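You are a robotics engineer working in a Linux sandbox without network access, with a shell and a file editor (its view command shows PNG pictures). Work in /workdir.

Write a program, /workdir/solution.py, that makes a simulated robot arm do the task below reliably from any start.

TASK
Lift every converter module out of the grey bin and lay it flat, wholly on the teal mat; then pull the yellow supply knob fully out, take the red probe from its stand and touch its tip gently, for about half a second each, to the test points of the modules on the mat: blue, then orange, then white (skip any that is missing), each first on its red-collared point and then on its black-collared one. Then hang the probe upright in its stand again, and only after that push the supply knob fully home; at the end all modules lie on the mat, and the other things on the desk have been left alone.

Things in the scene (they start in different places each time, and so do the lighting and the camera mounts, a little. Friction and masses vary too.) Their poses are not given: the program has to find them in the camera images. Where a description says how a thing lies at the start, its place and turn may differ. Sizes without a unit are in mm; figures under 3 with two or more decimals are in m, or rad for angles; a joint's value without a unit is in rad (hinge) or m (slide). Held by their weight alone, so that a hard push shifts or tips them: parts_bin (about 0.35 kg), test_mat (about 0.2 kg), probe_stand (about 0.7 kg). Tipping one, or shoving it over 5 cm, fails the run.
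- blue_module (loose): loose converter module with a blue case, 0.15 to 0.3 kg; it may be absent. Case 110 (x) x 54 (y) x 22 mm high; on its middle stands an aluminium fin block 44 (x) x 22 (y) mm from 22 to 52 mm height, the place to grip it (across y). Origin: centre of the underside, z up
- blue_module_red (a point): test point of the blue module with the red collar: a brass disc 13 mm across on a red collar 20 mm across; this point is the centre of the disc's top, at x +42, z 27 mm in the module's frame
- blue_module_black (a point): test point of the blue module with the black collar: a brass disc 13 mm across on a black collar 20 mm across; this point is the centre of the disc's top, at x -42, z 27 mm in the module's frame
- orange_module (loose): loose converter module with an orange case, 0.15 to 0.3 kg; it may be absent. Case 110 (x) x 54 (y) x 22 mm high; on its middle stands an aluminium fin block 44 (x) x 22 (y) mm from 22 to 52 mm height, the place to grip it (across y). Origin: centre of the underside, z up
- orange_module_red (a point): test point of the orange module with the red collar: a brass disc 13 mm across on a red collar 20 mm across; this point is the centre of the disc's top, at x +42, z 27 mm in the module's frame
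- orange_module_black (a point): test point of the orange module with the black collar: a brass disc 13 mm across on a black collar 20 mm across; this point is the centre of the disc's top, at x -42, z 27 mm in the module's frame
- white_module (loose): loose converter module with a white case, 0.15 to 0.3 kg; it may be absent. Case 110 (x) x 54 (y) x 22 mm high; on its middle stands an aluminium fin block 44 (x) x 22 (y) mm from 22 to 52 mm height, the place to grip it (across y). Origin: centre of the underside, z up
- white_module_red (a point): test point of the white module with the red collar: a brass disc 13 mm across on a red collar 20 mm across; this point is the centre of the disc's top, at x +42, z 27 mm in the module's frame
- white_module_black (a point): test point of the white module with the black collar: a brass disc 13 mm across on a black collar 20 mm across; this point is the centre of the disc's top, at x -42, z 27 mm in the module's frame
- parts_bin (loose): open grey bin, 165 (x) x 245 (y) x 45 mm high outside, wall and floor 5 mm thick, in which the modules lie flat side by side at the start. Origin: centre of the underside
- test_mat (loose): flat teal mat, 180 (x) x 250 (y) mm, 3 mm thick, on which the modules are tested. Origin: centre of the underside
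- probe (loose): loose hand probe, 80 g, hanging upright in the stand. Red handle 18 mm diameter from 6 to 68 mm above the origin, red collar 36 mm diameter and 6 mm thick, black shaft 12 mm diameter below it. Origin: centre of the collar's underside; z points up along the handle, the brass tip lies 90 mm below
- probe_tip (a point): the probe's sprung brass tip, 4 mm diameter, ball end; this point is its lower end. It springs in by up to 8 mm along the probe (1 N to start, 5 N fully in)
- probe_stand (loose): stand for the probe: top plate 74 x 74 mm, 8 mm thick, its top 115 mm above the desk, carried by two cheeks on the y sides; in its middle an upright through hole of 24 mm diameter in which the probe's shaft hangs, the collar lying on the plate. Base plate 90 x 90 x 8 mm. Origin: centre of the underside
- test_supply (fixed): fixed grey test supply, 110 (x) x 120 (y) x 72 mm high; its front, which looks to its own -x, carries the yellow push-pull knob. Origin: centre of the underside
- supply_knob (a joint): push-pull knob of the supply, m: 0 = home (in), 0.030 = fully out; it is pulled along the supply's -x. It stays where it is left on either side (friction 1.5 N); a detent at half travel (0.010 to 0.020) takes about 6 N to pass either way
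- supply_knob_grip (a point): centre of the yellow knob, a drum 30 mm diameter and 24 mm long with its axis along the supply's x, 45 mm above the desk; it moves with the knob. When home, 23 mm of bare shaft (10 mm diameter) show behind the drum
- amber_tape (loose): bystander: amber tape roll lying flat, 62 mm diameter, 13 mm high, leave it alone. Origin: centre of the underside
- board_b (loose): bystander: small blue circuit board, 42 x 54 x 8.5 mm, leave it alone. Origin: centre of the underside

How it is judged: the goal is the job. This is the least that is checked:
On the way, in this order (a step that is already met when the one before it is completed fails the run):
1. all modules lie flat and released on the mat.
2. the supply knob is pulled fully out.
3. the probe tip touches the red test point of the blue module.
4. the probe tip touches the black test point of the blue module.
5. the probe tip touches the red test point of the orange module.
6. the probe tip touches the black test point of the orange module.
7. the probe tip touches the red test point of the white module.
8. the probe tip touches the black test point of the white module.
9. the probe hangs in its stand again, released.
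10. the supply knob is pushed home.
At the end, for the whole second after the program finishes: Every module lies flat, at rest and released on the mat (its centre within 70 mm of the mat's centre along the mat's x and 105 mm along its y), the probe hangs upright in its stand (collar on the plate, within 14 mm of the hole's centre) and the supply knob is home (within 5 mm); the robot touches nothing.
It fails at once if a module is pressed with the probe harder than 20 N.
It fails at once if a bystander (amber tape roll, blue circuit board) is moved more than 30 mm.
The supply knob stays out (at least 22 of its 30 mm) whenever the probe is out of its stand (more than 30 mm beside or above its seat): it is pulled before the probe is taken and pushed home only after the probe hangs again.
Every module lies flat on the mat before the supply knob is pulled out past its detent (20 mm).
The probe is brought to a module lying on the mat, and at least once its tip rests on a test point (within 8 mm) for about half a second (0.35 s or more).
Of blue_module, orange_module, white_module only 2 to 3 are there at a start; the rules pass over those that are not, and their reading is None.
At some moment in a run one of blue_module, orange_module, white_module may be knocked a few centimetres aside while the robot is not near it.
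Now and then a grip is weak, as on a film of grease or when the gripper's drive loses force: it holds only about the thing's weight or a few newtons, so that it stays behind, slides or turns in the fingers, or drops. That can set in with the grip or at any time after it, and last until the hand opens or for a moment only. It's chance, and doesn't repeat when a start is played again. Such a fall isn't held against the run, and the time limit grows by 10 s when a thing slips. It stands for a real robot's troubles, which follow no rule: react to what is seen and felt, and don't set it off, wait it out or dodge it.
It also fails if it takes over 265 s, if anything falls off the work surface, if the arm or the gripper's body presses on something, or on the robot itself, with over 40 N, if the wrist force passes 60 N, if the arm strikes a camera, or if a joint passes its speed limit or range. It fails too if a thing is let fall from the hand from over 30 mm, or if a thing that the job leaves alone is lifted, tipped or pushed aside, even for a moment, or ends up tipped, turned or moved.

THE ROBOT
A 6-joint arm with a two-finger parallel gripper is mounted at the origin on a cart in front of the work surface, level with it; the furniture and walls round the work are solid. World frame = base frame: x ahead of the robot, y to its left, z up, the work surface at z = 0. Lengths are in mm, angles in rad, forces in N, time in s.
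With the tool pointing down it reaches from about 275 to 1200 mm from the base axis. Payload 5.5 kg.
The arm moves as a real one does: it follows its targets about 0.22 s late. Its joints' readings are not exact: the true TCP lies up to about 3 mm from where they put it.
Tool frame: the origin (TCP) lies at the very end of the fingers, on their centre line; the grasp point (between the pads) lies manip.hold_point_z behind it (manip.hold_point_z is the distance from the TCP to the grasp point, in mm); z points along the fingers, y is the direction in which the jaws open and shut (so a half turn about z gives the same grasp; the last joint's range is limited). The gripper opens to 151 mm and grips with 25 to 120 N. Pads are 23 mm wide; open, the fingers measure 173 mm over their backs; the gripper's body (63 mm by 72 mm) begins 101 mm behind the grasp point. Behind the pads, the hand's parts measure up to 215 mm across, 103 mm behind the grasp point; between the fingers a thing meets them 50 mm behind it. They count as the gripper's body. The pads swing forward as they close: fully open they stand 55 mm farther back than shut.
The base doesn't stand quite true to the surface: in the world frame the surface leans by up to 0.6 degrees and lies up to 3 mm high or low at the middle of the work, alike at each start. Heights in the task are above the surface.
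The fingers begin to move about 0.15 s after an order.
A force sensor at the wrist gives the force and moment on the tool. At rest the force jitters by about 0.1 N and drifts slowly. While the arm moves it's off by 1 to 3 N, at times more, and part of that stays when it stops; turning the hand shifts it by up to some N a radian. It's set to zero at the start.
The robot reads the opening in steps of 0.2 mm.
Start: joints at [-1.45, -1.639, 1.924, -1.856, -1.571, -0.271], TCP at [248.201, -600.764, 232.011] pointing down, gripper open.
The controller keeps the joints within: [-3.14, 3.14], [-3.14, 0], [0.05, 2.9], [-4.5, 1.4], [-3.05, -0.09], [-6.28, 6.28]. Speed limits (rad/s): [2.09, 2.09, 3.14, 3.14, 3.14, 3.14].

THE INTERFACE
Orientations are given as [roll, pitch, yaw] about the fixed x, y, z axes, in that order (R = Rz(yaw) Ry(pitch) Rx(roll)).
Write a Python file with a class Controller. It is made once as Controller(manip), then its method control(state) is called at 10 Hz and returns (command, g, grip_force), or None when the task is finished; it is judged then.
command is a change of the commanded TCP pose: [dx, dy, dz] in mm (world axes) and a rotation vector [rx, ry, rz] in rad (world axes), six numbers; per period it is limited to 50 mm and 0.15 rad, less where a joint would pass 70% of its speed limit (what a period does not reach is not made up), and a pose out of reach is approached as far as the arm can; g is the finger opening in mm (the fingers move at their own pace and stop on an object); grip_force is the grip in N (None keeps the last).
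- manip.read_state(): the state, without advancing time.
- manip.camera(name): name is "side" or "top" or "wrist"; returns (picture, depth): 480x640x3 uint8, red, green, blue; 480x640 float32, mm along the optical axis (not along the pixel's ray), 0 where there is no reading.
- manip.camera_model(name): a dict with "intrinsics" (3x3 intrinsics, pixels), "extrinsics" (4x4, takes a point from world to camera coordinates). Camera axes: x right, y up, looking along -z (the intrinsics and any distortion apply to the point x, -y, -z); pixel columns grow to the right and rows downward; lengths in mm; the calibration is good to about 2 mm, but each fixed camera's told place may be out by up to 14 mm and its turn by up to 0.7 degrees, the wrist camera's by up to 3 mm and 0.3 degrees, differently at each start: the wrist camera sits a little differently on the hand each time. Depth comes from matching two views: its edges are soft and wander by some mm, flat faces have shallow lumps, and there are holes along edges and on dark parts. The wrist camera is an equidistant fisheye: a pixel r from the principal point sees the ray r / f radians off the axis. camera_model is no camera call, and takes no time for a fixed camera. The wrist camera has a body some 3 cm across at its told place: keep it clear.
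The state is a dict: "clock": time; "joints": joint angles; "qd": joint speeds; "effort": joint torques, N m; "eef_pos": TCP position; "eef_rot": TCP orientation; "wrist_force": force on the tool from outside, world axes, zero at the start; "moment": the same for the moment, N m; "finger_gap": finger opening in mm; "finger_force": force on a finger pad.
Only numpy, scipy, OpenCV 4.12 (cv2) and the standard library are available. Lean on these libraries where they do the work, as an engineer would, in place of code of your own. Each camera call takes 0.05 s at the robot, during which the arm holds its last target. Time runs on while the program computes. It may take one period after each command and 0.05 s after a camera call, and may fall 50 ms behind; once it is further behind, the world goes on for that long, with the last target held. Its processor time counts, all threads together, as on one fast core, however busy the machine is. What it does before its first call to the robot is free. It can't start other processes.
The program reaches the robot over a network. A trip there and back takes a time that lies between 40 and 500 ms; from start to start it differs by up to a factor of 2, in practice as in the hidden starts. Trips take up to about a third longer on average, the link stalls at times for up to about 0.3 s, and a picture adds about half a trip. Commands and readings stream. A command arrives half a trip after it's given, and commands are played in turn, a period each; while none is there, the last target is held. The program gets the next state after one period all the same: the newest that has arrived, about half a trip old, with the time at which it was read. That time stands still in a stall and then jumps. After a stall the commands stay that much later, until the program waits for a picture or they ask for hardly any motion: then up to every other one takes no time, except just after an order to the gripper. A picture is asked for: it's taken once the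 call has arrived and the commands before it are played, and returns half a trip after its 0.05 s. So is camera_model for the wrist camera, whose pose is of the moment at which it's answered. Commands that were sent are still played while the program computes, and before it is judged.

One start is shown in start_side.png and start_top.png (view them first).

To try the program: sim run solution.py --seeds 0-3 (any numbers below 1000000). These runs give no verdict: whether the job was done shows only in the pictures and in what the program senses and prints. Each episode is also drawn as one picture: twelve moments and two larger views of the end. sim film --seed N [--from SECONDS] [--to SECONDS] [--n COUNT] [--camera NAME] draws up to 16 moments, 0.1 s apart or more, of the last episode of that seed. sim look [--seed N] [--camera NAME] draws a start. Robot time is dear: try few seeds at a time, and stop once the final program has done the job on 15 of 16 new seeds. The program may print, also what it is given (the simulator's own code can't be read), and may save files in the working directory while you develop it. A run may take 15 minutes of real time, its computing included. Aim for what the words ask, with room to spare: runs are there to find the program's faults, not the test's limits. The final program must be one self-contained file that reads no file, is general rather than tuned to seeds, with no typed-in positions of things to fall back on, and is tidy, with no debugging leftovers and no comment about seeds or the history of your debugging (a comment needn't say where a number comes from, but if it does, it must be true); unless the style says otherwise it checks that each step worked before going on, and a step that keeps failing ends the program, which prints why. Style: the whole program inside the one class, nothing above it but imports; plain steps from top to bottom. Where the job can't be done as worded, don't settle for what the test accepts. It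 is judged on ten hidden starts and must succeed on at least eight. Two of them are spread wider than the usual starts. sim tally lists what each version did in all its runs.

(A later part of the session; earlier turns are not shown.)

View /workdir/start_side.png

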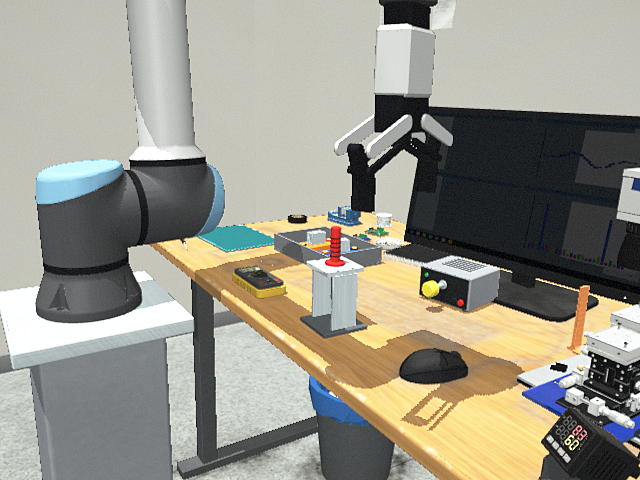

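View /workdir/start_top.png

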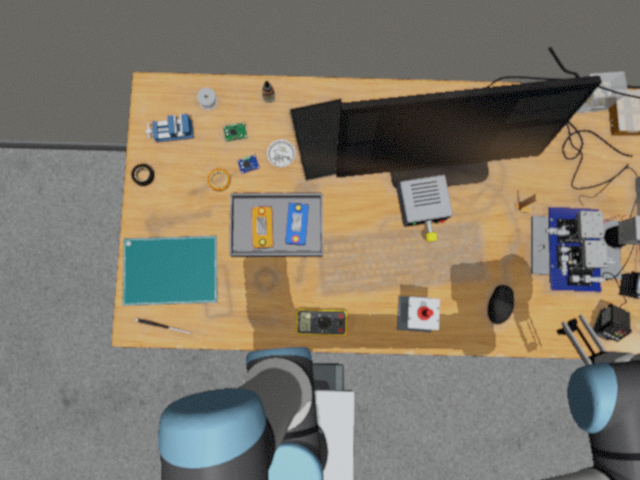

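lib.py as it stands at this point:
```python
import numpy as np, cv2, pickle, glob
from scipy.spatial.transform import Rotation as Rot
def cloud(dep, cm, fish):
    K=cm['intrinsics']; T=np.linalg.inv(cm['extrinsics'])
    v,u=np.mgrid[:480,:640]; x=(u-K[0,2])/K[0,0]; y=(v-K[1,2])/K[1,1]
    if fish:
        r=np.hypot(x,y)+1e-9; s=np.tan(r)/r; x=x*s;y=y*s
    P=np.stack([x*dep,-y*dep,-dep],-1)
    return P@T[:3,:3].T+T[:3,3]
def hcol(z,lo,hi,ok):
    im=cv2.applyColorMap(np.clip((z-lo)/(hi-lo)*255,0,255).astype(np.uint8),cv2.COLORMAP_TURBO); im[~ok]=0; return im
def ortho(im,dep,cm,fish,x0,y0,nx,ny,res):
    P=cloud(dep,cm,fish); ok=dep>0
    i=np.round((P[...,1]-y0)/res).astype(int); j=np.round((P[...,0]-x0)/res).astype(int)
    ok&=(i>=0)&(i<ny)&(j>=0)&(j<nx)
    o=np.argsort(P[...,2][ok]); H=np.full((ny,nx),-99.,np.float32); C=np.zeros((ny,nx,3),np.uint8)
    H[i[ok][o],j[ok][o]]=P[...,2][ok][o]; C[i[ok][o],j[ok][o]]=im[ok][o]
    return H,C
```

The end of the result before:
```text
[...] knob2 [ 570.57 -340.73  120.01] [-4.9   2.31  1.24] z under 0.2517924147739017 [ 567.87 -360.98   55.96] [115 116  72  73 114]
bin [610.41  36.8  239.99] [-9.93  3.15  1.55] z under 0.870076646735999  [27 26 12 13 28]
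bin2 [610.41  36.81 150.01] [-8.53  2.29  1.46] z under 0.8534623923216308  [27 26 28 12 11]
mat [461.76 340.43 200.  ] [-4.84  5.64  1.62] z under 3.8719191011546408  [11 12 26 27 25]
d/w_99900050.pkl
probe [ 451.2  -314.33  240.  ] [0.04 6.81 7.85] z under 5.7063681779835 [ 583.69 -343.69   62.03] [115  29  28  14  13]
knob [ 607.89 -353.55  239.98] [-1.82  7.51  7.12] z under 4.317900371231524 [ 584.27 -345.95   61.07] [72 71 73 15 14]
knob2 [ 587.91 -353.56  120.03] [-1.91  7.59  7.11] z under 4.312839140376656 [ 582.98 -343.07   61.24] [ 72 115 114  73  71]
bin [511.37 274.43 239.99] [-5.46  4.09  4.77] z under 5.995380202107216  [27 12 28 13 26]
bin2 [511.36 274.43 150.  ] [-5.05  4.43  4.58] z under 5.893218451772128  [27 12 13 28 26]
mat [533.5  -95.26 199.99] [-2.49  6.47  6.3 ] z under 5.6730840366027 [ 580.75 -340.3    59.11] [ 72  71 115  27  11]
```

```bash
cd /workdir; cat > solution.py <<'E'
from types import SimpleNamespace

import cv2
import numpy as np
from scipy import ndimage
from scipy.spatial.transform import Rotation


class Controller:
    """Lays the modules on the mat, switches the supply on, probes them and tidies up.

    The job is a generator that yields one command per period. The top camera says roughly
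    where things are; the wrist camera measures them. Lengths are in mm, forces in N.
    """

    ORDER = ("blue", "orange", "white")
    UP = np.array([0.0, 0.0, 1.0])
    TRAVEL_Z = 235.0      # TCP height that clears the probe in its stand
    LOOK_Z = 175.0        # TCP height for pictures of the bin and the mat
    CARRY_Z = 103.0       # TCP height at which a held module clears the others
    FIN_GRIP_Z = 30.0     # finger ends above a module's underside
    FIN_OPENING = 33.0    # the open fingers are then about as wide as the case
    SLOT_PITCH = 66.0
    PROBE_GRIP_Z = 11.0   # finger ends above the collar's underside
    TRIES = 4

    def __init__(self, manip):
        cv2.setNumThreads(1)
        self.manip = manip
        self.opening, self.grip_force = self.FIN_OPENING, 60.0
        self.modules = {}
        self.slots = {}
        self.steps = self.job()

    def control(self, state):
        self.state = state
        try:
            return next(self.steps, None)
        except RuntimeError as why:
            print(f"Stopped at {state['clock']:.0f} s: {why}")
            return None

    # ------------------------------------------------------------------ the job

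    def job(self):
        self.pos, self.rot = self.measured_pose()
        self.survey()
        yield from self.calibrate_wrist_camera()
        yield from self.find_mat()
        yield from self.find_modules()
        yield from self.lay_modules_on_mat()
        yield from self.set_knob(out=True)
        yield from self.take_probe()
        for name in self.ORDER:
            if name in self.modules:
                yield from self.touch(name, "red")
                yield from self.touch(name, "black")
        yield from self.hang_probe()
        yield from self.set_knob(out=False)
        yield from self.lay_modules_on_mat()
        print(f"Done at {self.state['clock']:.0f} s")

    def survey(self):
        """Find the mat, the bin, the stand and the knob roughly, with the top camera."""
        model = self.manip.camera_model("top")
        view = self.make_view(*self.manip.camera("top"), model["intrinsics"],
                              np.linalg.inv(model["extrinsics"]), self.pixel_rays(model["intrinsics"], False))
        hue, sat, _ = cv2.split(view.hsv)
        h = view.height

        def places(mask, close=3):
            return [view.points[b][:, :2] for b in self.blobs(mask & view.valid, close, 6)]

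        mats = places(view.teal & (h < 15))
        probes = places(((hue < 8) | (hue > 170)) & (sat > 110) & (h > 90) & (h < 200))
        boxes = [p for p in places((abs(h - 72) < 9) & (sat < 90)) if self.fits(p, (110, 120), 30)]
        bins = [p for p in places((h > 10) & (h < 58) & ((sat < 70) | (h > 18)), 5) if self.fits(p, (165, 245), 45)]
        if not (mats and probes and boxes and bins):
            raise RuntimeError("the top camera does not show the mat, the probe, the supply and the bin")
        supply = boxes[0].mean(0)
        near_supply = abs(np.linalg.norm(view.points[..., :2] - supply, axis=2) - 95) < 35
        knobs = places(near_supply & (hue > 22) & (hue < 38) & (sat > 130) & (h > 15))
        if not knobs:
            raise RuntimeError("the top camera does not show the knob")
        self.mat_xy, self.stand_xy, self.knob_xy = mats[0].mean(0), probes[0].mean(0), knobs[0].mean(0)
        self.bin_xy = self.rectangle(bins[0])[0]
        tall = view.points[view.valid & (h > 140) & (h < 400)]
        self.backdrop = tall[tall[:, 0] > self.knob_xy[0] + 40]

    def calibrate_wrist_camera(self):
        """See the probe under two turns of the hand; the disagreement is the mount's error."""
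        model = self.manip.camera_model("wrist")
        self.intrinsics = model["intrinsics"]
        self.rays = self.pixel_rays(self.intrinsics, True)
        self.mount = np.linalg.inv(model["extrinsics"] @ self.frame(self.pos, self.rot.as_matrix()))
        above = np.r_[self.stand_xy, self.TRAVEL_Z + 10]
        seen, turns = [], []
        for rot in (self.down(self.rot.as_euler("xyz")[2]), self.down(np.pi)):
            yield from self.move(above, rot)
            probe = self.hanging_probe((yield from self.look()))
            if probe is None:
                raise RuntimeError("the probe is not in its stand")
            seen.append(probe[:2])
            turns.append(rot.as_matrix()[:2, :2])
        error = np.linalg.solve(turns[0] - turns[1], seen[0] - seen[1])
        if np.linalg.norm(error) > 12:
            raise RuntimeError("two views of the probe disagree")
        self.mount[:2, 3] -= error
        self.stand_xy = seen[1] - turns[1] @ error

    def find_mat(self):
        self.mat = None
        for height in (self.TRAVEL_Z, self.TRAVEL_Z + 50):
            yield from self.look_at(self.mat_xy, height, 35)
            if self.mat is not None:
                return
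        raise RuntimeError("the mat is not where the top camera saw it")

    def find_modules(self):
        """List the modules in the bin, with a closer look at any fin block left unexplained."""
        view = yield from self.look_at(self.bin_xy, self.LOOK_Z + 25)
        for xy in view.doubtful:
            if np.linalg.norm(xy - self.bin_xy) < 140:
                yield from self.look_at(xy, self.LOOK_Z)
        if len(self.modules) < 2:
            raise RuntimeError("fewer than two modules are seen in the bin")
        far_side = -np.sign(self.in_frame(self.mat, np.r_[self.bin_xy, 0])[1])
        names = sorted(self.modules, key=lambda n: np.linalg.norm(self.modules[n].pose[:2, 3] - self.mat_xy))
        for k, name in enumerate(names):
            self.slots[name] = far_side * self.SLOT_PITCH * ((len(names) - 1) / 2 - k)

    # ------------------------------------------------------------------ modules

    def lay_modules_on_mat(self):
        """Move modules until pictures of the mat show every one lying flat on it."""
        fresh = any(not self.on_mat(m) for m in self.modules.values())
        for _ in range(3 * self.TRIES):
            if not fresh:
                view = yield from self.look_at(self.mat_xy, self.LOOK_Z)
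                for name in self.slots:
                    if name not in view.modules and self.on_mat(self.modules[name]):
                        yield from self.locate(name)
            fresh = False
            waiting = [n for n in self.slots if not self.on_mat(self.modules[n])]
            if not waiting:
                return
            in_the_way = [n for n in self.slots if n not in waiting and self.off_slot(n) > 10]
            name = (in_the_way + waiting)[0]
            module = yield from self.locate(name)
            if (yield from self.pick(module)):
                yield from self.put_on_mat(module)
        raise RuntimeError("the modules could not all be laid on the mat")

    def on_mat(self, module):
        corners = self.from_frame(module.pose, [[x, y, 0] for x in (-55, 55) for y in (-27, 27)])
        return bool(np.all(abs(self.in_frame(self.mat, corners)) < [87, 122, 6]))

    def off_slot(self, name):
        """How far a module's ends lie across from where they belong."""
        ends = self.from_frame(self.modules[name].pose, [[-55, 0, 0], [55, 0, 0]])
        return abs(self.in_frame(self.mat, ends)[:, 1] - self.slots[name]).max()

    def locate(self, name, height=LOOK_Z, ahead=30):
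        """Measure a module afresh, starting where it was last known to be."""
        last = self.modules[name].pose[:2, 3].copy()
        for xy in (last, last + [0, 50], last - [0, 50], last - [50, 0], self.mat_xy,
                   (self.mat_xy + self.bin_xy) / 2, self.bin_xy):
            view = yield from self.look_at(xy, height, ahead)
            if name in view.modules:
                return view.modules[name]
        raise RuntimeError(f"the {name} module cannot be found")

    def pick(self, module):
        """Grip a module by its fins and lift it; say whether it came along."""
        axes = module.pose[:3, :3]
        side = 1 if axes[0, 0] < 0 else -1
        rot = Rotation.from_matrix(axes * [side, -side, -1])
        grip = self.from_frame(module.pose, [0, 0, self.FIN_GRIP_Z])
        yield from self.move(grip + 48 * axes[:, 2], rot)
        near_point = self.from_frame(module.pose, [42 * side, 0, 27])
        seen = self.test_point((yield from self.look()), near_point, axes)
        if seen is None or np.linalg.norm(seen - near_point) > 3:
            return False
        free = self.state["wrist_force"]
        if not (yield from self.move(grip, speed=60, abort=lambda: self.load(free) > 10)):
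            yield from self.move(grip + 48 * axes[:, 2])
            return False
        yield from self.settle(1.0)
        gap = yield from self.close_hand(60)
        module.grip_pose = grip, rot
        if abs(gap - 22) < 4:
            lifted = np.r_[grip[:2], max(self.CARRY_Z, grip[2] + 45)]
            if (yield from self.move(lifted, speed=120, abort=self.hand_empty)):
                return True
        yield from self.let_go(self.FIN_OPENING)
        return False

    def put_on_mat(self, module):
        """Carry the held module to its slot, or to the free place next to it, and set it down."""
        rot = self.down(np.arctan2(self.mat[1, 0], self.mat[0, 0]) + np.pi)
        slot = self.slots[module.name]
        bin_side = np.sign(self.in_frame(self.mat, np.r_[self.bin_xy, 0])[1])
        beside = self.from_frame(self.mat, [10, slot + 100 * bin_side, 0])
        height = self.pos[2]
        held = yield from self.move(np.r_[beside[:2], height], rot, abort=self.hand_empty)
        if held:
            view = yield from self.look()
            hang = self.held_module_depth(view)
            held = hang is not None
        if held:
            spot = self.free_spot(view, slot)
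            if spot is None:
                rest, rot = module.grip_pose
                rest = rest + (hang - self.FIN_GRIP_Z) * self.UP
                self.slots.update({name: self.slots[name] for name in self.slots})
            else:
                rest = spot + hang * self.UP
            held = yield from self.move(np.r_[rest[:2], height], rot, abort=self.hand_empty)
        if held:
            yield from self.move(rest + 3 * self.UP, speed=120)
            yield from self.settle()
            yield from self.feel(-self.UP, 8, 4.0)
        module.pose = self.frame(self.measured_pose()[0] - self.FIN_GRIP_Z * self.UP, module.pose[:3, :3])
        yield from self.let_go(self.FIN_OPENING)

    def free_spot(self, view, slot):
        """The place on the mat nearest the slot where nothing lies in a module's way."""
        things = self.in_frame(self.mat, view.points[view.valid & (view.height > 14) & (view.height < 62)][::3])
        spots = [(x, y) for x in (0, -20, 20) for y in np.r_[slot, np.arange(-90, 91, 3)]]
        for x, y in sorted(spots, key=lambda s: np.hypot(s[0], s[1] - slot)):
            if np.sum((abs(things[:, 0] - x) < 58) & (abs(things[:, 1] - y) < 30)) < 10:
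                return self.from_frame(self.mat, [x, y, 0])
        return None

    # ------------------------------------------------------------------ knob

    def set_knob(self, out):
        """Pull the knob out or push it home, until the camera shows it there."""
        goal = 30.0 if out else 0.0
        for attempt in range(self.TRIES + 1):
            view = yield from self.look_at(self.knob_xy, self.TRAVEL_Z, 25, find_modules=False)
            knob, outward, travel = self.knob(view)
            if attempt and abs(travel - goal) < 2.5:
                return
            if attempt == self.TRIES:
                break
            way = outward if out else -outward
            rot = self.knob_grip_rotation(view, knob, outward, travel)
            along = rot.apply([0, 0, 1])
            grip = knob + 12 * along - 2 * outward
            self.opening = 44.0
            yield from self.move(grip - 185 * along, rot)
            yield from self.move(grip - 40 * along)
            yield from self.move(grip, speed=70)
            yield from self.settle()
            free = self.state["wrist_force"]
            if abs((yield from self.close_hand(40)) - 30) < 4:
                yield from self.slide(way, abs(goal - travel), free)
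            self.opening = 42.0
            yield from self.await_fingers()
            yield from self.move(self.pos - 185 * along)
            self.opening = self.FIN_OPENING
        raise RuntimeError("the knob will not " + ("come out" if out else "go home"))

    def knob_grip_rotation(self, view, knob, outward, travel):
        """Jaws across the knob; the hand leans over the supply if the stand is close."""
        upright = self.down(np.arctan2(outward[1], outward[0]))
        stand = view.points[view.valid & (view.height > 85) & (view.height < 200)]
        pulled = knob + (30 - travel) * outward
        for lean in (0.0, 0.1, 0.2):
            rot = upright * Rotation.from_rotvec([0, lean, 0])
            p = rot.inv().apply(stand - pulled)
            thickness = np.where(p[:, 2] > -100, 24, 37)
            if np.sum((p[:, 0] > 0) & (p[:, 0] < thickness + 10) & (abs(p[:, 1]) < 70)) < 10:
                break
        return rot

    def slide(self, way, length, free):
        """Drive the gripped knob along its axis to its stop, yielding to side forces."""
        start = self.pos
        yield from self.move(start + max(length - 3, 0) * way, speed=20, abort=lambda: self.load(free) > 30)
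        yield from self.settle(0.5)
        yield from self.feel(way, 6, 7.0)

    # ------------------------------------------------------------------ probe

    def take_probe(self):
        for _ in range(self.TRIES):
            view = yield from self.look_at(self.stand_xy, self.TRAVEL_Z, 0, find_modules=False)
            self.seat = self.hanging_probe(view)
            if self.seat is None:
                raise RuntimeError("the probe is not in its stand")
            grip = self.seat + self.PROBE_GRIP_Z * self.UP
            self.opening = 36.0
            yield from self.move(grip + 75 * self.UP)
            yield from self.move(grip, speed=90)
            yield from self.settle()
            if abs((yield from self.close_hand(60)) - 18) < 4:
                if (yield from self.move(grip + 112 * self.UP, speed=100, abort=self.hand_empty)):
                    yield from self.look()
                    if not self.hand_empty():
                        self.tip = np.array([0, 0, 90 + self.PROBE_GRIP_Z])
                        return
            yield from self.let_go(36.0)
        raise RuntimeError("the probe will not come out of its stand")

    def touch(self, name, collar):
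        """Rest the probe's tip on one test point, pressing within the travel of its spring."""
        end = 42 if collar == "red" else -42
        for attempt in range(self.TRIES):
            if attempt or collar == "red":
                yield from self.locate(name, 190, 60)
            pose = self.modules[name].pose
            point = self.from_frame(pose, [end, 0, 27])
            yield from self.move(point + [12, 0, 40] - self.rot.apply(self.tip))
            view = yield from self.look()
            seen = self.test_point(view, point, pose[:3, :3])
            if self.hand_empty():
                raise RuntimeError("the probe has been dropped")
            if seen is None or np.linalg.norm(seen - point) > 4:
                continue
            contact = seen - self.rot.apply(self.tip)
            yield from self.move(contact + 4 * self.UP, speed=80)
            yield from self.settle()
            free = self.state["wrist_force"]
            touched = yield from self.feel(-self.UP, 11, 1.6, back_off=False)
            yield from self.wait(4)
            touched = touched and self.state["wrist_force"][2] - free[2] > 0.8
            yield from self.move(contact + 42 * self.UP)
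            if touched:
                return
        raise RuntimeError(f"the {collar} point of the {name} module could not be touched")

    def hang_probe(self):
        yield from self.move(np.r_[self.pos[:2], self.seat[2] + 125])
        seated = self.seat + self.PROBE_GRIP_Z * self.UP
        yield from self.move(seated + 108 * self.UP)
        yield from self.look()
        free = self.state["wrist_force"]
        yield from self.move(seated + 3 * self.UP, speed=60, abort=lambda: self.load(free) > 6)
        yield from self.settle()
        yield from self.feel(-self.UP, 7, 3.0)
        yield from self.let_go(36.0)
        view = yield from self.look_at(self.stand_xy, self.TRAVEL_Z, 0, find_modules=False)
        if self.hanging_probe(view) is None:
            raise RuntimeError("the probe does not hang in its stand")

    # ------------------------------------------------------------------ motion

    @staticmethod
    def down(yaw):
        """The tool pointing down; yaw pi keeps the wrist camera on the robot's side."""
        return Rotation.from_euler("xyz", [np.pi, 0, yaw])

    def measured_pose(self):
        return np.array(self.state["eef_pos"]), Rotation.from_euler("xyz", self.state["eef_rot"])

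    def load(self, free):
        return np.linalg.norm(self.state["wrist_force"] - free)

    def hand_empty(self):
        return self.state["finger_gap"] < 10

    def command(self, pos, rot):
        change = np.r_[pos - self.pos, (rot * self.rot.inv()).as_rotvec()]
        self.pos, self.rot = pos, rot
        return change, self.opening, self.grip_force

    def wait(self, periods):
        for _ in range(periods):
            yield self.command(self.pos, self.rot)

    def move(self, pos, rot=None, speed=280.0, abort=None):
        """Go straight with a smooth start and stop. On abort(), go back to where the arm was read."""
        start, start_rot = self.pos, self.rot
        turn = np.zeros(3) if rot is None else (rot * start_rot.inv()).as_rotvec()
        length = np.linalg.norm(pos - start)
        seconds = max(np.pi / 2 * length / speed, np.pi / 2 * np.linalg.norm(turn) / 1.2, np.sqrt(length / 250))
        periods = int(np.ceil(10 * seconds - 0.01))
        for k in range(1, periods + 1):
            if abort and abort():
                yield from self.move(*self.measured_pose())
                return False
            share = (1 - np.cos(np.pi * k / periods)) / 2
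            yield self.command(start + share * (pos - start), Rotation.from_rotvec(share * turn) * start_rot)
        return True

    def settle(self, tolerance=0.6):
        """Wait for the arm to reach its target; make up for motion that the controller cut off."""
        for k in range(40):
            pos, rot = self.measured_pose()
            if np.linalg.norm(pos - self.pos) < tolerance and (rot * self.rot.inv()).magnitude() < 0.004:
                return
            if k > 14 and abs(self.state["qd"]).max() < 0.003:
                return
            yield from self.wait(1)

    def feel(self, way, reach, force, back_off=True):
        """Creep along a direction until something pushes back; say whether it did."""
        start, free = self.pos, self.state["wrist_force"]
        gone, at_end = 0.0, 0
        for _ in range(80):
            reached = (self.state["eef_pos"] - start) @ way
            if (free - self.state["wrist_force"]) @ way > force:
                if back_off:
                    yield self.command(start + reached * way, self.rot)
                return True
            at_end += gone >= reach
            if at_end > 5:
                break
            gone = min(gone + 0.4, max(gone, reached + 1.8), reach)
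            yield self.command(start + gone * way, self.rot)
        return False

    def await_fingers(self):
        """Wait until the fingers have moved and come to rest."""
        before = self.state["finger_gap"]
        history = []
        for k in range(25):
            yield from self.wait(1)
            gap, clock = self.state["finger_gap"], self.state["clock"]
            history.append((clock, gap))
            earlier = [g for t, g in history if t < clock - 0.15]
            begun = abs(gap - before) > 2 or k > 12
            if abs(gap - self.opening) < 1.5 or (begun and earlier and abs(gap - earlier[-1]) < 0.5):
                return

    def close_hand(self, force):
        self.opening, self.grip_force = 0.0, force
        yield from self.await_fingers()
        return self.state["finger_gap"]

    def let_go(self, opening):
        """Open the hand and raise it clear of what it held."""
        self.opening = opening
        yield from self.await_fingers()
        yield from self.move(self.pos - self.rot.apply([0, 0, 45]))

    def look(self):
        """Take a wrist picture with the arm at rest."""
        yield from self.settle()
        picture, depth = self.manip.camera("wrist")
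        tool = self.frame(self.pos, self.rot.as_matrix())
        view = self.make_view(picture, depth, self.intrinsics, tool @ self.mount, self.rays)
        view.tool = tool
        yield from self.wait(1)
        return view

    def look_at(self, xy, height, ahead=30, find_modules=True):
        """Go to where the wrist camera sees a place past the fingers, and note what it shows."""
        goal = np.array([xy[0] + ahead, xy[1], height])
        behind = self.backdrop[abs(self.backdrop[:, 1] - goal[1]) < 100, 0]
        if len(behind) > 20:
            goal[0] = min(goal[0], np.percentile(behind, 2) - 65)
        path = np.linspace(self.pos[:2], goal[:2], 30)
        reaches_stand = np.linalg.norm(path - self.stand_xy, axis=1).min() < 110
        clear = max(height, self.TRAVEL_Z) if reaches_stand else height - 60
        if self.pos[2] < clear - 5:
            yield from self.move(np.r_[self.pos[:2], clear])
        if goal[2] < clear - 5:
            yield from self.move(np.r_[goal[:2], clear], self.down(np.pi))
        yield from self.move(goal, self.down(np.pi))
        view = yield from self.look()
        if find_modules:
            self.note_mat(view)
            self.note_modules(view)
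        return view

    # ------------------------------------------------------------------ geometry and pictures

    @staticmethod
    def frame(origin, axes):
        pose = np.eye(4)
        pose[:3, :3], pose[:3, 3] = axes, origin
        return pose

    @staticmethod
    def from_frame(pose, points):
        return np.asarray(points, float) @ pose[:3, :3].T + pose[:3, 3]

    @staticmethod
    def in_frame(pose, points):
        return (points - pose[:3, 3]) @ pose[:3, :3]

    @staticmethod
    def axes(x, z):
        """Right-handed axes with the given z, and x as near the given one as that allows."""
        z = z / np.linalg.norm(z)
        y = np.cross(z, x)
        y /= np.linalg.norm(y)
        return np.column_stack([np.cross(y, z), y, z])

    @staticmethod
    def rectangle(xy):
        """Centre, sides (short, long) and direction of the long side of the enclosing rectangle."""
        centre, sides, degrees = cv2.minAreaRect(np.ascontiguousarray(xy, np.float32))
        angle = np.radians(degrees + (90 if sides[0] < sides[1] else 0))
        return np.array(centre), np.sort(sides), np.array([np.cos(angle), np.sin(angle), 0.0])

    def fits(self, xy, sides, tolerance):
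        return len(xy) > 5 and abs(self.rectangle(xy)[1] - sides).max() < tolerance

    @staticmethod
    def blobs(mask, close, least):
        """The connected parts of a mask, largest first; gaps up to `close` pixels are bridged."""
        joined = cv2.morphologyEx(mask.astype(np.uint8), cv2.MORPH_CLOSE, np.ones((close, close), np.uint8))
        _, labels, stats, _ = cv2.connectedComponentsWithStats(joined)
        areas = stats[1:, cv2.CC_STAT_AREA]
        return [(labels == i + 1) & mask for i in np.argsort(-areas)[:12] if areas[i] >= least]

    @staticmethod
    def fit_plane(points, start, tolerances):
        """Coefficients of z = ax + by + c, refitted to the points within shrinking tolerances."""
        rows = np.c_[points[:, :2], np.ones(len(points))]
        plane = np.array(start, float)
        for tolerance in tolerances:
            near = abs(rows @ plane - points[:, 2]) < tolerance
            if near.sum() > 10:
                plane = np.linalg.lstsq(rows[near], points[near, 2], rcond=None)[0]
        return plane

    @staticmethod
    def pixel_rays(intrinsics, fisheye):
        rows, columns = np.mgrid[:480, :640]
        x = (columns - intrinsics[0, 2]) / intrinsics[0, 0]
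        y = (rows - intrinsics[1, 2]) / intrinsics[1, 1]
        radius = np.hypot(x, y) + 1e-9
        stretch = np.tan(radius) / radius if fisheye else 1.0
        return np.stack([x * stretch, -y * stretch, -np.ones_like(x)], axis=2)

    def make_view(self, picture, depth, intrinsics, camera, rays):
        """A picture with each pixel's world point and its height above the desk."""
        points = self.from_frame(camera, rays * depth[..., None])
        hsv = cv2.cvtColor(cv2.blur(picture, (3, 3)), cv2.COLOR_RGB2HSV)
        teal = cv2.inRange(hsv, (72, 45, 20), (100, 255, 255)) > 0
        valid = (depth > 0) & (points[..., 2] > -50)
        low = points[::3, ::3][(valid & ~teal & (points[..., 2] < 35))[::3, ::3]]
        desk = self.fit_plane(low, [0, 0, np.percentile(low[:, 2], 40)], (12, 6, 4, 2.5, 2))
        height = points[..., 2] - points[..., :2] @ desk[:2] - desk[2]
        return SimpleNamespace(picture=picture, hsv=hsv, teal=teal, points=points, valid=valid, desk=desk,
                               height=height, camera=camera, rays=rays, intrinsics=intrinsics)

    def colours_at(self, view, points):
        """The wrist picture's colours at a grid of world points."""
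        p = self.in_frame(view.camera, points)
        radius = np.hypot(p[..., 0], p[..., 1]) + 1e-9
        scale = view.intrinsics[0, 0] * np.arctan2(radius, -p[..., 2]) / radius
        columns = (view.intrinsics[0, 2] + scale * p[..., 0]).astype(np.float32)
        rows = (view.intrinsics[1, 2] - scale * p[..., 1]).astype(np.float32)
        return cv2.remap(view.picture, columns, rows, cv2.INTER_LINEAR).astype(np.float32)

    @staticmethod
    def on_level(view, mask, height):
        """Where the rays of the masked pixels meet the plane at a height above the desk."""
        rays, eye = view.rays[mask] @ view.camera[:3, :3].T, view.camera[:3, 3]
        normal = np.r_[-view.desk[:2], 1]
        return eye + rays * ((view.desk[2] + height - eye @ normal) / (rays @ normal))[:, None]

    def find_disc(self, view, guess, axes, radius, search, feature):
        """Centre and contrast of the disc near `guess` whose colour feature most exceeds its rim's."""
        step, rim = 0.4, 3.0
        half, reach = int((radius + rim) / step), int(search / step)
        grid = step * np.stack(np.meshgrid(*2 * [np.arange(-half - reach, half + reach + 1)]), axis=2)
        colours = self.colours_at(view, guess + grid @ axes[:, :2].T)
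        image = feature(*cv2.split(colours)) / (colours.sum(axis=2) + 30)
        distance = np.linalg.norm(grid[reach:-reach, reach:-reach], axis=2)
        inside = (distance < radius) & (distance > radius - 2 * rim)
        outside = (distance >= radius) & (distance < radius + rim)
        kernel = (inside / inside.sum() - outside / outside.sum()).astype(np.float32)
        _, contrast, _, best = cv2.minMaxLoc(cv2.matchTemplate(image, kernel, cv2.TM_CCORR))
        return guess + axes[:, :2] @ (step * (np.array(best) - reach)), contrast

    # ------------------------------------------------------------------ recognising things

    def test_point(self, view, guess, axes, search=9):
        centre, contrast = self.find_disc(view, guess, axes, 6.5, search, lambda r, g, b: g - b)
        return centre if contrast > 0.06 else None

    def note_mat(self, view):
        """Update the mat's pose if the picture shows its whole outline."""
        near = np.linalg.norm(view.points[..., :2] - self.mat_xy, axis=2) < 190
        parts = self.blobs(view.teal & view.valid & near & (abs(view.height - 3) < 5), 7, 500)
        if not parts:
            return
        centre, sides, long_way = self.rectangle(self.on_level(view, np.any(parts, axis=0), 3)[:, :2])
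        if abs(sides - [180, 250]).max() < 6:
            across = np.cross(long_way, self.UP)
            axes = self.axes(across * np.sign(across[0]), np.r_[-view.desk[:2], 1])
            self.mat = self.frame(np.r_[centre, view.desk @ np.r_[centre, 1] + 3], axes)
            self.mat_xy = centre

    def note_modules(self, view):
        """Find fin blocks as narrow bumps in a height map, and the module under each."""
        cell, half = 2.0, 130
        usable = view.valid & (view.height < 125)
        points, heights = view.points[usable], view.height[usable]
        corner = view.tool[:2, 3] - cell * half
        index = np.round((points[:, :2] - corner) / cell).astype(int)
        inside = np.all((index >= 0) & (index < 2 * half), axis=1)
        relief = np.full((2 * half, 2 * half), -99.0, np.float32)
        np.maximum.at(relief, tuple(index[inside].T), heights[inside].astype(np.float32))
        unseen = relief < -50
        relief[unseen] = 999
        for size in (3, 7, 15):
            relief = np.where(relief > 900, ndimage.minimum_filter(relief, size), relief)
        relief[relief > 900] = 0

        def disc(cells):
            return cv2.getStructuringElement(cv2.MORPH_ELLIPSE, (cells, cells))

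        bumps = (cv2.morphologyEx(relief, cv2.MORPH_TOPHAT, disc(19)) > 17) & (relief > 38)
        bumps = cv2.morphologyEx(bumps.astype(np.uint8), cv2.MORPH_OPEN, disc(7)) > 0
        view.modules, view.doubtful = {}, []
        for blob in self.blobs(bumps, 1, 100):
            fin = np.c_[corner + cell * np.argwhere(blob), relief[blob]]
            if not self.fits(fin[:, :2], (22, 44), 16):
                continue
            module = self.module_under(view, fin, points)
            if module is None:
                view.doubtful.append(fin[:, :2].mean(0))
            else:
                view.modules[module.name] = module
        self.modules.update(view.modules)

    def module_under(self, view, fin, points):
        """The module's pose from the plane of its case and its two test points, and its colour."""
        centre, _, long_way = self.rectangle(fin[:, :2])
        top = np.r_[centre, np.median(fin[:, 2]) + view.desk @ np.r_[centre, 1]]
        guess = self.frame(top, self.axes(long_way, self.UP))
        p = self.in_frame(guess, points[np.linalg.norm(points[:, :2] - centre, axis=1) < 70])
        case = p[(abs(p[:, 0]) < 50) & (abs(p[:, 1]) < 23) & ((abs(p[:, 0]) > 27) | (abs(p[:, 1]) > 16))]
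        a, b, c = self.fit_plane(case, [0, 0, -30], (25, 14, 7, 3, 2, 1.5))
        if abs(c + 30) > 9:
            return None
        normal = guess[:3, :3] @ [-a, -b, 1]
        if np.hypot(a, b) < 0.06:
            normal = np.r_[-view.desk[:2], 1]
        axes = self.axes(long_way, normal)
        middle = top + (c * axes[2, 2] + 5) * axes[:, 2]
        ends = [self.test_point(view, middle + x * axes[:, 0], axes, 12) for x in (42, -42)]
        if ends[0] is None or ends[1] is None or abs(np.linalg.norm(ends[0] - ends[1]) - 84) > 3:
            return None

        def median_colour(places):
            return np.median(self.colours_at(view, places[None])[0], axis=0)

        turn = np.linspace(0, 2 * np.pi, 24, endpoint=False)
        ring = 8.3 * np.c_[np.cos(turn), np.sin(turn)] @ axes[:, :2].T
        red_end, black_end = sorted(ends, key=lambda end: median_colour(end + ring) @ [-1, 1, 0])
        pose = self.frame((red_end + black_end) / 2 - 27 * axes[:, 2], self.axes(red_end - black_end, normal))
        red, _, blue = median_colour(self.from_frame(pose, [[x, y, 22] for x in (-44, -38, -32, 32, 38, 44)
                                                            for y in (-20, -16, 16, 20)]))
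        name = "blue" if blue > 1.4 * red else "orange" if red > 1.6 * blue else "white"
        return SimpleNamespace(name=name, pose=pose)

    def held_module_depth(self, view):
        """How far the held module's lowest edge hangs below the TCP; None if it is not there."""
        p = self.in_frame(view.tool, view.points[view.valid])
        case = p[(p[:, 0] > 27) & (p[:, 0] < 50) & (abs(p[:, 1]) > 11) & (abs(p[:, 1]) < 23) & (abs(p[:, 2] - 8) < 36)]
        if len(case) < 200 or self.hand_empty():
            return None
        slope, _, level = self.fit_plane(case, [0, 0, np.median(case[:, 2])], (12, 5, 2))
        if abs(slope) < 0.1:
            return np.median(case[:, 2]) + 22
        pitch = np.arctan(abs(slope))
        return level + 22 * np.cos(pitch) + 55 * np.sin(pitch)

    def knob(self, view):
        """The knob's centre, the direction in which it is pulled, and how far out it is."""
        distance = np.linalg.norm(view.points[..., :2] - self.knob_xy, axis=2)
        hue, sat, _ = cv2.split(view.hsv)
        raised = view.valid & (distance < 70) & (view.height > 28) & (view.height < 66)
        drums = self.blobs(raised & (hue > 21) & (hue < 38) & (sat > 90), 3, 150)
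        lids = self.blobs(view.valid & (distance < 190) & (abs(view.height - 72) < 3), 5, 3000)
        if not (drums and lids):
            raise RuntimeError("the supply's knob is not where the top camera saw it")
        drum = self.on_level(view, ndimage.binary_fill_holes(drums[0]), 45).mean(0)
        lid = view.points[lids[0]]
        centre, _, long_way = self.rectangle(lid[:, :2])
        ways = [s * w for w in (long_way, np.cross(long_way, self.UP)) for s in (1, -1)]
        outward = max(ways, key=lambda w: w[:2] @ (drum[:2] - centre))
        front = np.percentile(lid @ outward, 99)
        return drum, outward, drum @ outward - front - 35

    def hanging_probe(self, view):
        """The origin of the probe if it hangs upright in the stand, else None."""
        near = view.valid & (np.linalg.norm(view.points[..., :2] - self.stand_xy, axis=2) < 70)
        cap = view.points[near & (abs(view.height - 183) < 5)]
        if len(cap) < 60:
            return None
        xy = np.median(cap[:, :2], axis=0)
        guess = np.r_[xy, view.desk @ np.r_[xy, 1] + 121]
        collar, contrast = self.find_disc(view, guess, np.eye(3), 18, 8, lambda r, g, b: r - g)
        return collar - 6 * self.UP if contrast > 0.12 else None
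E
cat > harness.txt <<'E'


import pickle, os, time, traceback
_C = Controller
class Controller(_C):
    def __init__(s, manip):
        super().__init__(manip); s.L=[]; s.V=[]; s.id=None
    def where(s):
        g=s.steps; n=[]
        while g is not None and hasattr(g,'gi_code'):
            n.append(g.gi_code.co_name); g=g.gi_yieldfrom
        return '/'.join(n[1:])
    def make_view(s, picture, depth, K, cam, rays):
        v=super().make_view(picture, depth, K, cam, rays)
        if s.id is None: s.id=int(picture.sum())%100000; print('id',s.id)
        s.V.append(dict(t=s.state['clock'],picture=picture,depth=depth.astype(np.float32),K=K,cam=cam,tool=s.frame(s.pos,s.rot.as_matrix()),w=s.L[-1][1] if s.L else '',
            attrs=pickle.dumps({k:x for k,x in s.__dict__.items() if k not in('L','V','manip','steps','rays')})))
        return v
    def control(s, st):
        try: r=super().control(st)
        except Exception: print(traceback.format_exc()); r=None
        s.L.append((st,s.where(),s.pos.copy(),s.rot.as_quat(),s.opening))
        if r is None or st['clock']>262:
            pickle.dump((s.L,s.V),open('d/run_%d.pkl'%s.id,'wb'))
            return None
        return r
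E
cat > mk.sh <<'E'
cat solution.py harness.txt > dev.py
E
cat > off.py <<'E'
from lib import *
from solution import Controller
import time
np.set_printoptions(suppress=True,precision=2,linewidth=200)
class M:
    def __init__(s,t): s.t=t
    def camera(s,n): return s.t[0]
    def camera_model(s,n): return s.t[1]
for f in sorted(glob.glob('d/cap_*.pkl')):
    c=Controller(M(pickle.load(open(f,'rb'))['top']))
    try: c.survey(); print(c.mat_xy,c.bin_xy,c.stand_xy,c.knob_xy)
    except RuntimeError as e: print(f,e)
for f in sorted(glob.glob('d/w_*.pkl')):
    D=pickle.load(open(f,'rb')); c=Controller(M((D['top'][:2],D['top'][2])));c.survey()
    for n in ['probe','knob','knob2','bin','bin2','mat']:
        im,dep,cm,st=D[n]; rays=c.pixel_rays(cm['intrinsics'],True);t=time.time()
        v=c.make_view(im,dep,cm['intrinsics'],np.linalg.inv(cm['extrinsics']),rays); v.tool=c.frame(st['eef_pos'],Rot.from_euler('xyz',st['eef_rot']).as_matrix())
        if n=='probe': print(c.hanging_probe(v))
        elif n[:4]=='knob': print(c.knob(v))
        else:
            c.mat=None;c.note_mat(v);c.note_modules(v)
            print(n,None if c.mat is None else c.mat[:3,3],{k:(m.pose[:3,3],np.degrees(np.arctan2(m.pose[1,0],m.pose[0,0])).round(1)) for k,m in v.modules.items()},v.doubtful,round(time.time()-t,2))
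E
python3 off.py
```

```text
d/cap_102618443.pkl the top camera does not show the mat, the probe, the supply and the bin
[525.55 321.6 ] [563.16 -20.12] [ 423.25 -354.05] [ 571.59 -328.75]
[436.32 210.36] [ 533.71 -122.78] [ 360.52 -259.85] [ 576.43 -376.93]
d/cap_106259171.pkl the top camera does not show the mat, the probe, the supply and the bin
d/cap_106521592.pkl the top camera does not show the mat, the probe, the supply and the bin
[549.1  -82.52] [462.52 212.98] [ 305.27 -393.89] [ 547.16 -377.03]
[496.   -90.08] [443.34 262.32] [ 362.74 -351.31] [ 573.53 -366.66]
d/cap_108035644.pkl the top camera does not show the mat, the probe, the supply and the bin
[511.77 231.51] [ 516.41 -166.  ] [ 330.78 -292.22] [ 555.94 -373.03]
d/cap_112517103.pkl the top camera does not show the mat, the probe, the supply and the bin
d/cap_114624630.pkl the top camera does not show the mat, the probe, the supply and the bin
[484.96  40.68] [525.79 350.06] [ 404.24 -338.32] [ 559.77 -315.8 ]
d/cap_119721631.pkl the top camera does not show the mat, the probe, the supply and the bin
[485.82 358.31] [529.08  56.81] [ 464.76 -286.57] [ 549.35 -342.57]
[501.37 -94.9 ] [587.8  203.49] [ 498.26 -405.47] [ 559.51 -331.56]
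[432.12 340.73] [581.55  38.35] [ 462.7  -358.05] [ 560.55 -340.94]
[504.1 -21.6] [527.44 299.62] [ 336.93 -367.37] [ 556.03 -370.39]
[503.62 -95.38] [483.17 271.96] [ 431.05 -314.42] [ 578.3  -354.24]
Traceback (most recent call last):
  File "/workdir/off.py", line 14, in <module>
    D=pickle.load(open(f,'rb')); c=Controller(M((D['top'][:2],D['top'][2])));c.survey()
                                                                             ~~~~~~~~^^
  File "/workdir/solution.py", line 79, in survey
    raise RuntimeError("the top camera does not show the mat, the probe, the supply and the bin")
RuntimeError: the top camera does not show the mat, the probe, the supply and the bin
```

```bash
cd /workdir; python3 - <<'E'
s=open('solution.py').read()
s=s.replace('''        bins = [p for p in places((h > 10) & (h < 58) & ((sat < 70) | (h > 18)), 5) if self.fits(p, (165, 245), 45)]
        if not (mats and probes and boxes and bins):
            raise RuntimeError("the top camera does not show the mat, the probe, the supply and the bin")
''','''        if not (mats and probes and boxes):
            raise RuntimeError("the top camera does not show the mat, the probe and the supply")
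''')
s=s.replace('''        self.bin_xy = self.rectangle(bins[0])[0]
''','''        self.bin_xy = self.bin_centre(view)
''')
old=s[s.index("        cell, half = 2.0, 130"):s.index("        def disc(cells)")]
s=s.replace(old,'''        cell = 2.0
        relief, corner = self.height_map(view, view.tool[:2, 3], cell, 130)
        points = view.points[view.valid & (view.height < 125)]

''')
s=s.replace('''    def colours_at(self''','''    @staticmethod
    def height_map(view, centre, cell, half):
        """Heights of the low things on a square grid, and its corner; gaps take their lowest neighbour."""
        usable = view.valid & (view.height < 125)
        corner = centre - cell * half
        index = np.round((view.points[usable][:, :2] - corner) / cell).astype(int)
        inside = np.all((index >= 0) & (index < 2 * half), axis=1)
        relief = np.full((2 * half, 2 * half), -np.inf, np.float32)
        np.maximum.at(relief, tuple(index[inside].T), view.height[usable][inside].astype(np.float32))
        relief[np.isinf(relief)] = np.inf
        for size in (3, 7, 15):
            relief = np.where(np.isinf(relief), ndimage.minimum_filter(relief, size), relief)
        relief[np.isinf(relief)] = 0
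        return relief, corner

    def colours_at(self''')
s=s.replace('''    def test_point(self''','''    def bin_centre(self, view):
        """Match the bin's raised rim, with low ground round it, against the height map."""
        cell = 4.0
        relief, corner = self.height_map(view, self.mat_xy, cell, 170)
        relief = np.clip(relief, 0, 20)
        x, y = cell * np.mgrid[-44:45, -44:45]
        matches = []
        for angle in np.radians(np.arange(0, 180, 5)):
            cos, sin = np.cos(angle), np.sin(angle)
            beyond = np.maximum(abs(cos * x + sin * y) - 80, abs(cos * y - sin * x) - 120)
            rim, ground = abs(beyond) < 4, abs(beyond - 18) < 4
            _, score, _, best = cv2.minMaxLoc(cv2.filter2D(relief, -1, rim / rim.sum() - ground / ground.sum()))
            matches.append((score, best))
        score, (column, row) = max(matches)
        if score < 8:
            raise RuntimeError("the top camera does not show the bin")
        return corner + cell * np.array([row, column])

    def test_point(self''')
open('solution.py','w').write(s)
E
sed 's/if score < 8:/if print(score):/' solution.py > /tmp/solution.py; cp off.py lib.py /tmp; python3 /tmp/off.py
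```

```text
d/cap_102618443.pkl the top camera does not show the mat, the probe and the supply
14.972498893737793
[525.55 321.6 ] [561.55 -18.4 ] [ 423.25 -354.05] [ 571.59 -328.75]
13.728509902954102
[436.32 210.36] [ 536.32 -121.64] [ 360.52 -259.85] [ 576.43 -376.93]
d/cap_106259171.pkl the top camera does not show the mat, the probe and the supply
d/cap_106521592.pkl the top camera does not show the mat, the probe and the supply
14.599732398986816
[549.1  -82.52] [457.1  213.48] [ 305.27 -393.89] [ 547.16 -377.03]
15.931291580200195
[496.   -90.08] [444.   261.92] [ 362.74 -351.31] [ 573.53 -366.66]
d/cap_108035644.pkl the top camera does not show the mat, the probe and the supply
16.382869720458984
[511.77 231.51] [ 515.77 -164.49] [ 330.78 -292.22] [ 555.94 -373.03]
d/cap_112517103.pkl the top camera does not show the mat, the probe and the supply
d/cap_114624630.pkl the top camera does not show the mat, the probe and the supply
15.806917190551758
[484.96  40.68] [524.96 348.68] [ 404.24 -338.32] [ 559.77 -315.8 ]
d/cap_119721631.pkl the top camera does not show the mat, the probe and the supply
15.630343437194824
[485.82 358.31] [533.82  54.31] [ 464.76 -286.57] [ 549.35 -342.57]
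15.78543472290039
[501.37 -94.9 ] [589.37 201.1 ] [ 498.26 -405.47] [ 559.51 -331.56]
15.239710807800293
[432.12 340.73] [580.12  40.73] [ 462.7  -358.05] [ 560.55 -340.94]
15.031817436218262
[504.1 -21.6] [528.1 302.4] [ 336.93 -367.37] [ 556.03 -370.39]
16.285615921020508
[503.62 -95.38] [483.62 276.62] [ 431.05 -314.42] [ 578.3  -354.24]
Traceback (most recent call last):
  File "/tmp/off.py", line 14, in <module>
    D=pickle.load(open(f,'rb')); c=Controller(M((D['top'][:2],D['top'][2])));c.survey()
                                                                             ~~~~~~~~^^
  File "/tmp/solution.py", line 78, in survey
    raise RuntimeError("the top camera does not show the mat, the probe and the supply")
RuntimeError: the top camera does not show the mat, the probe and the supply
```

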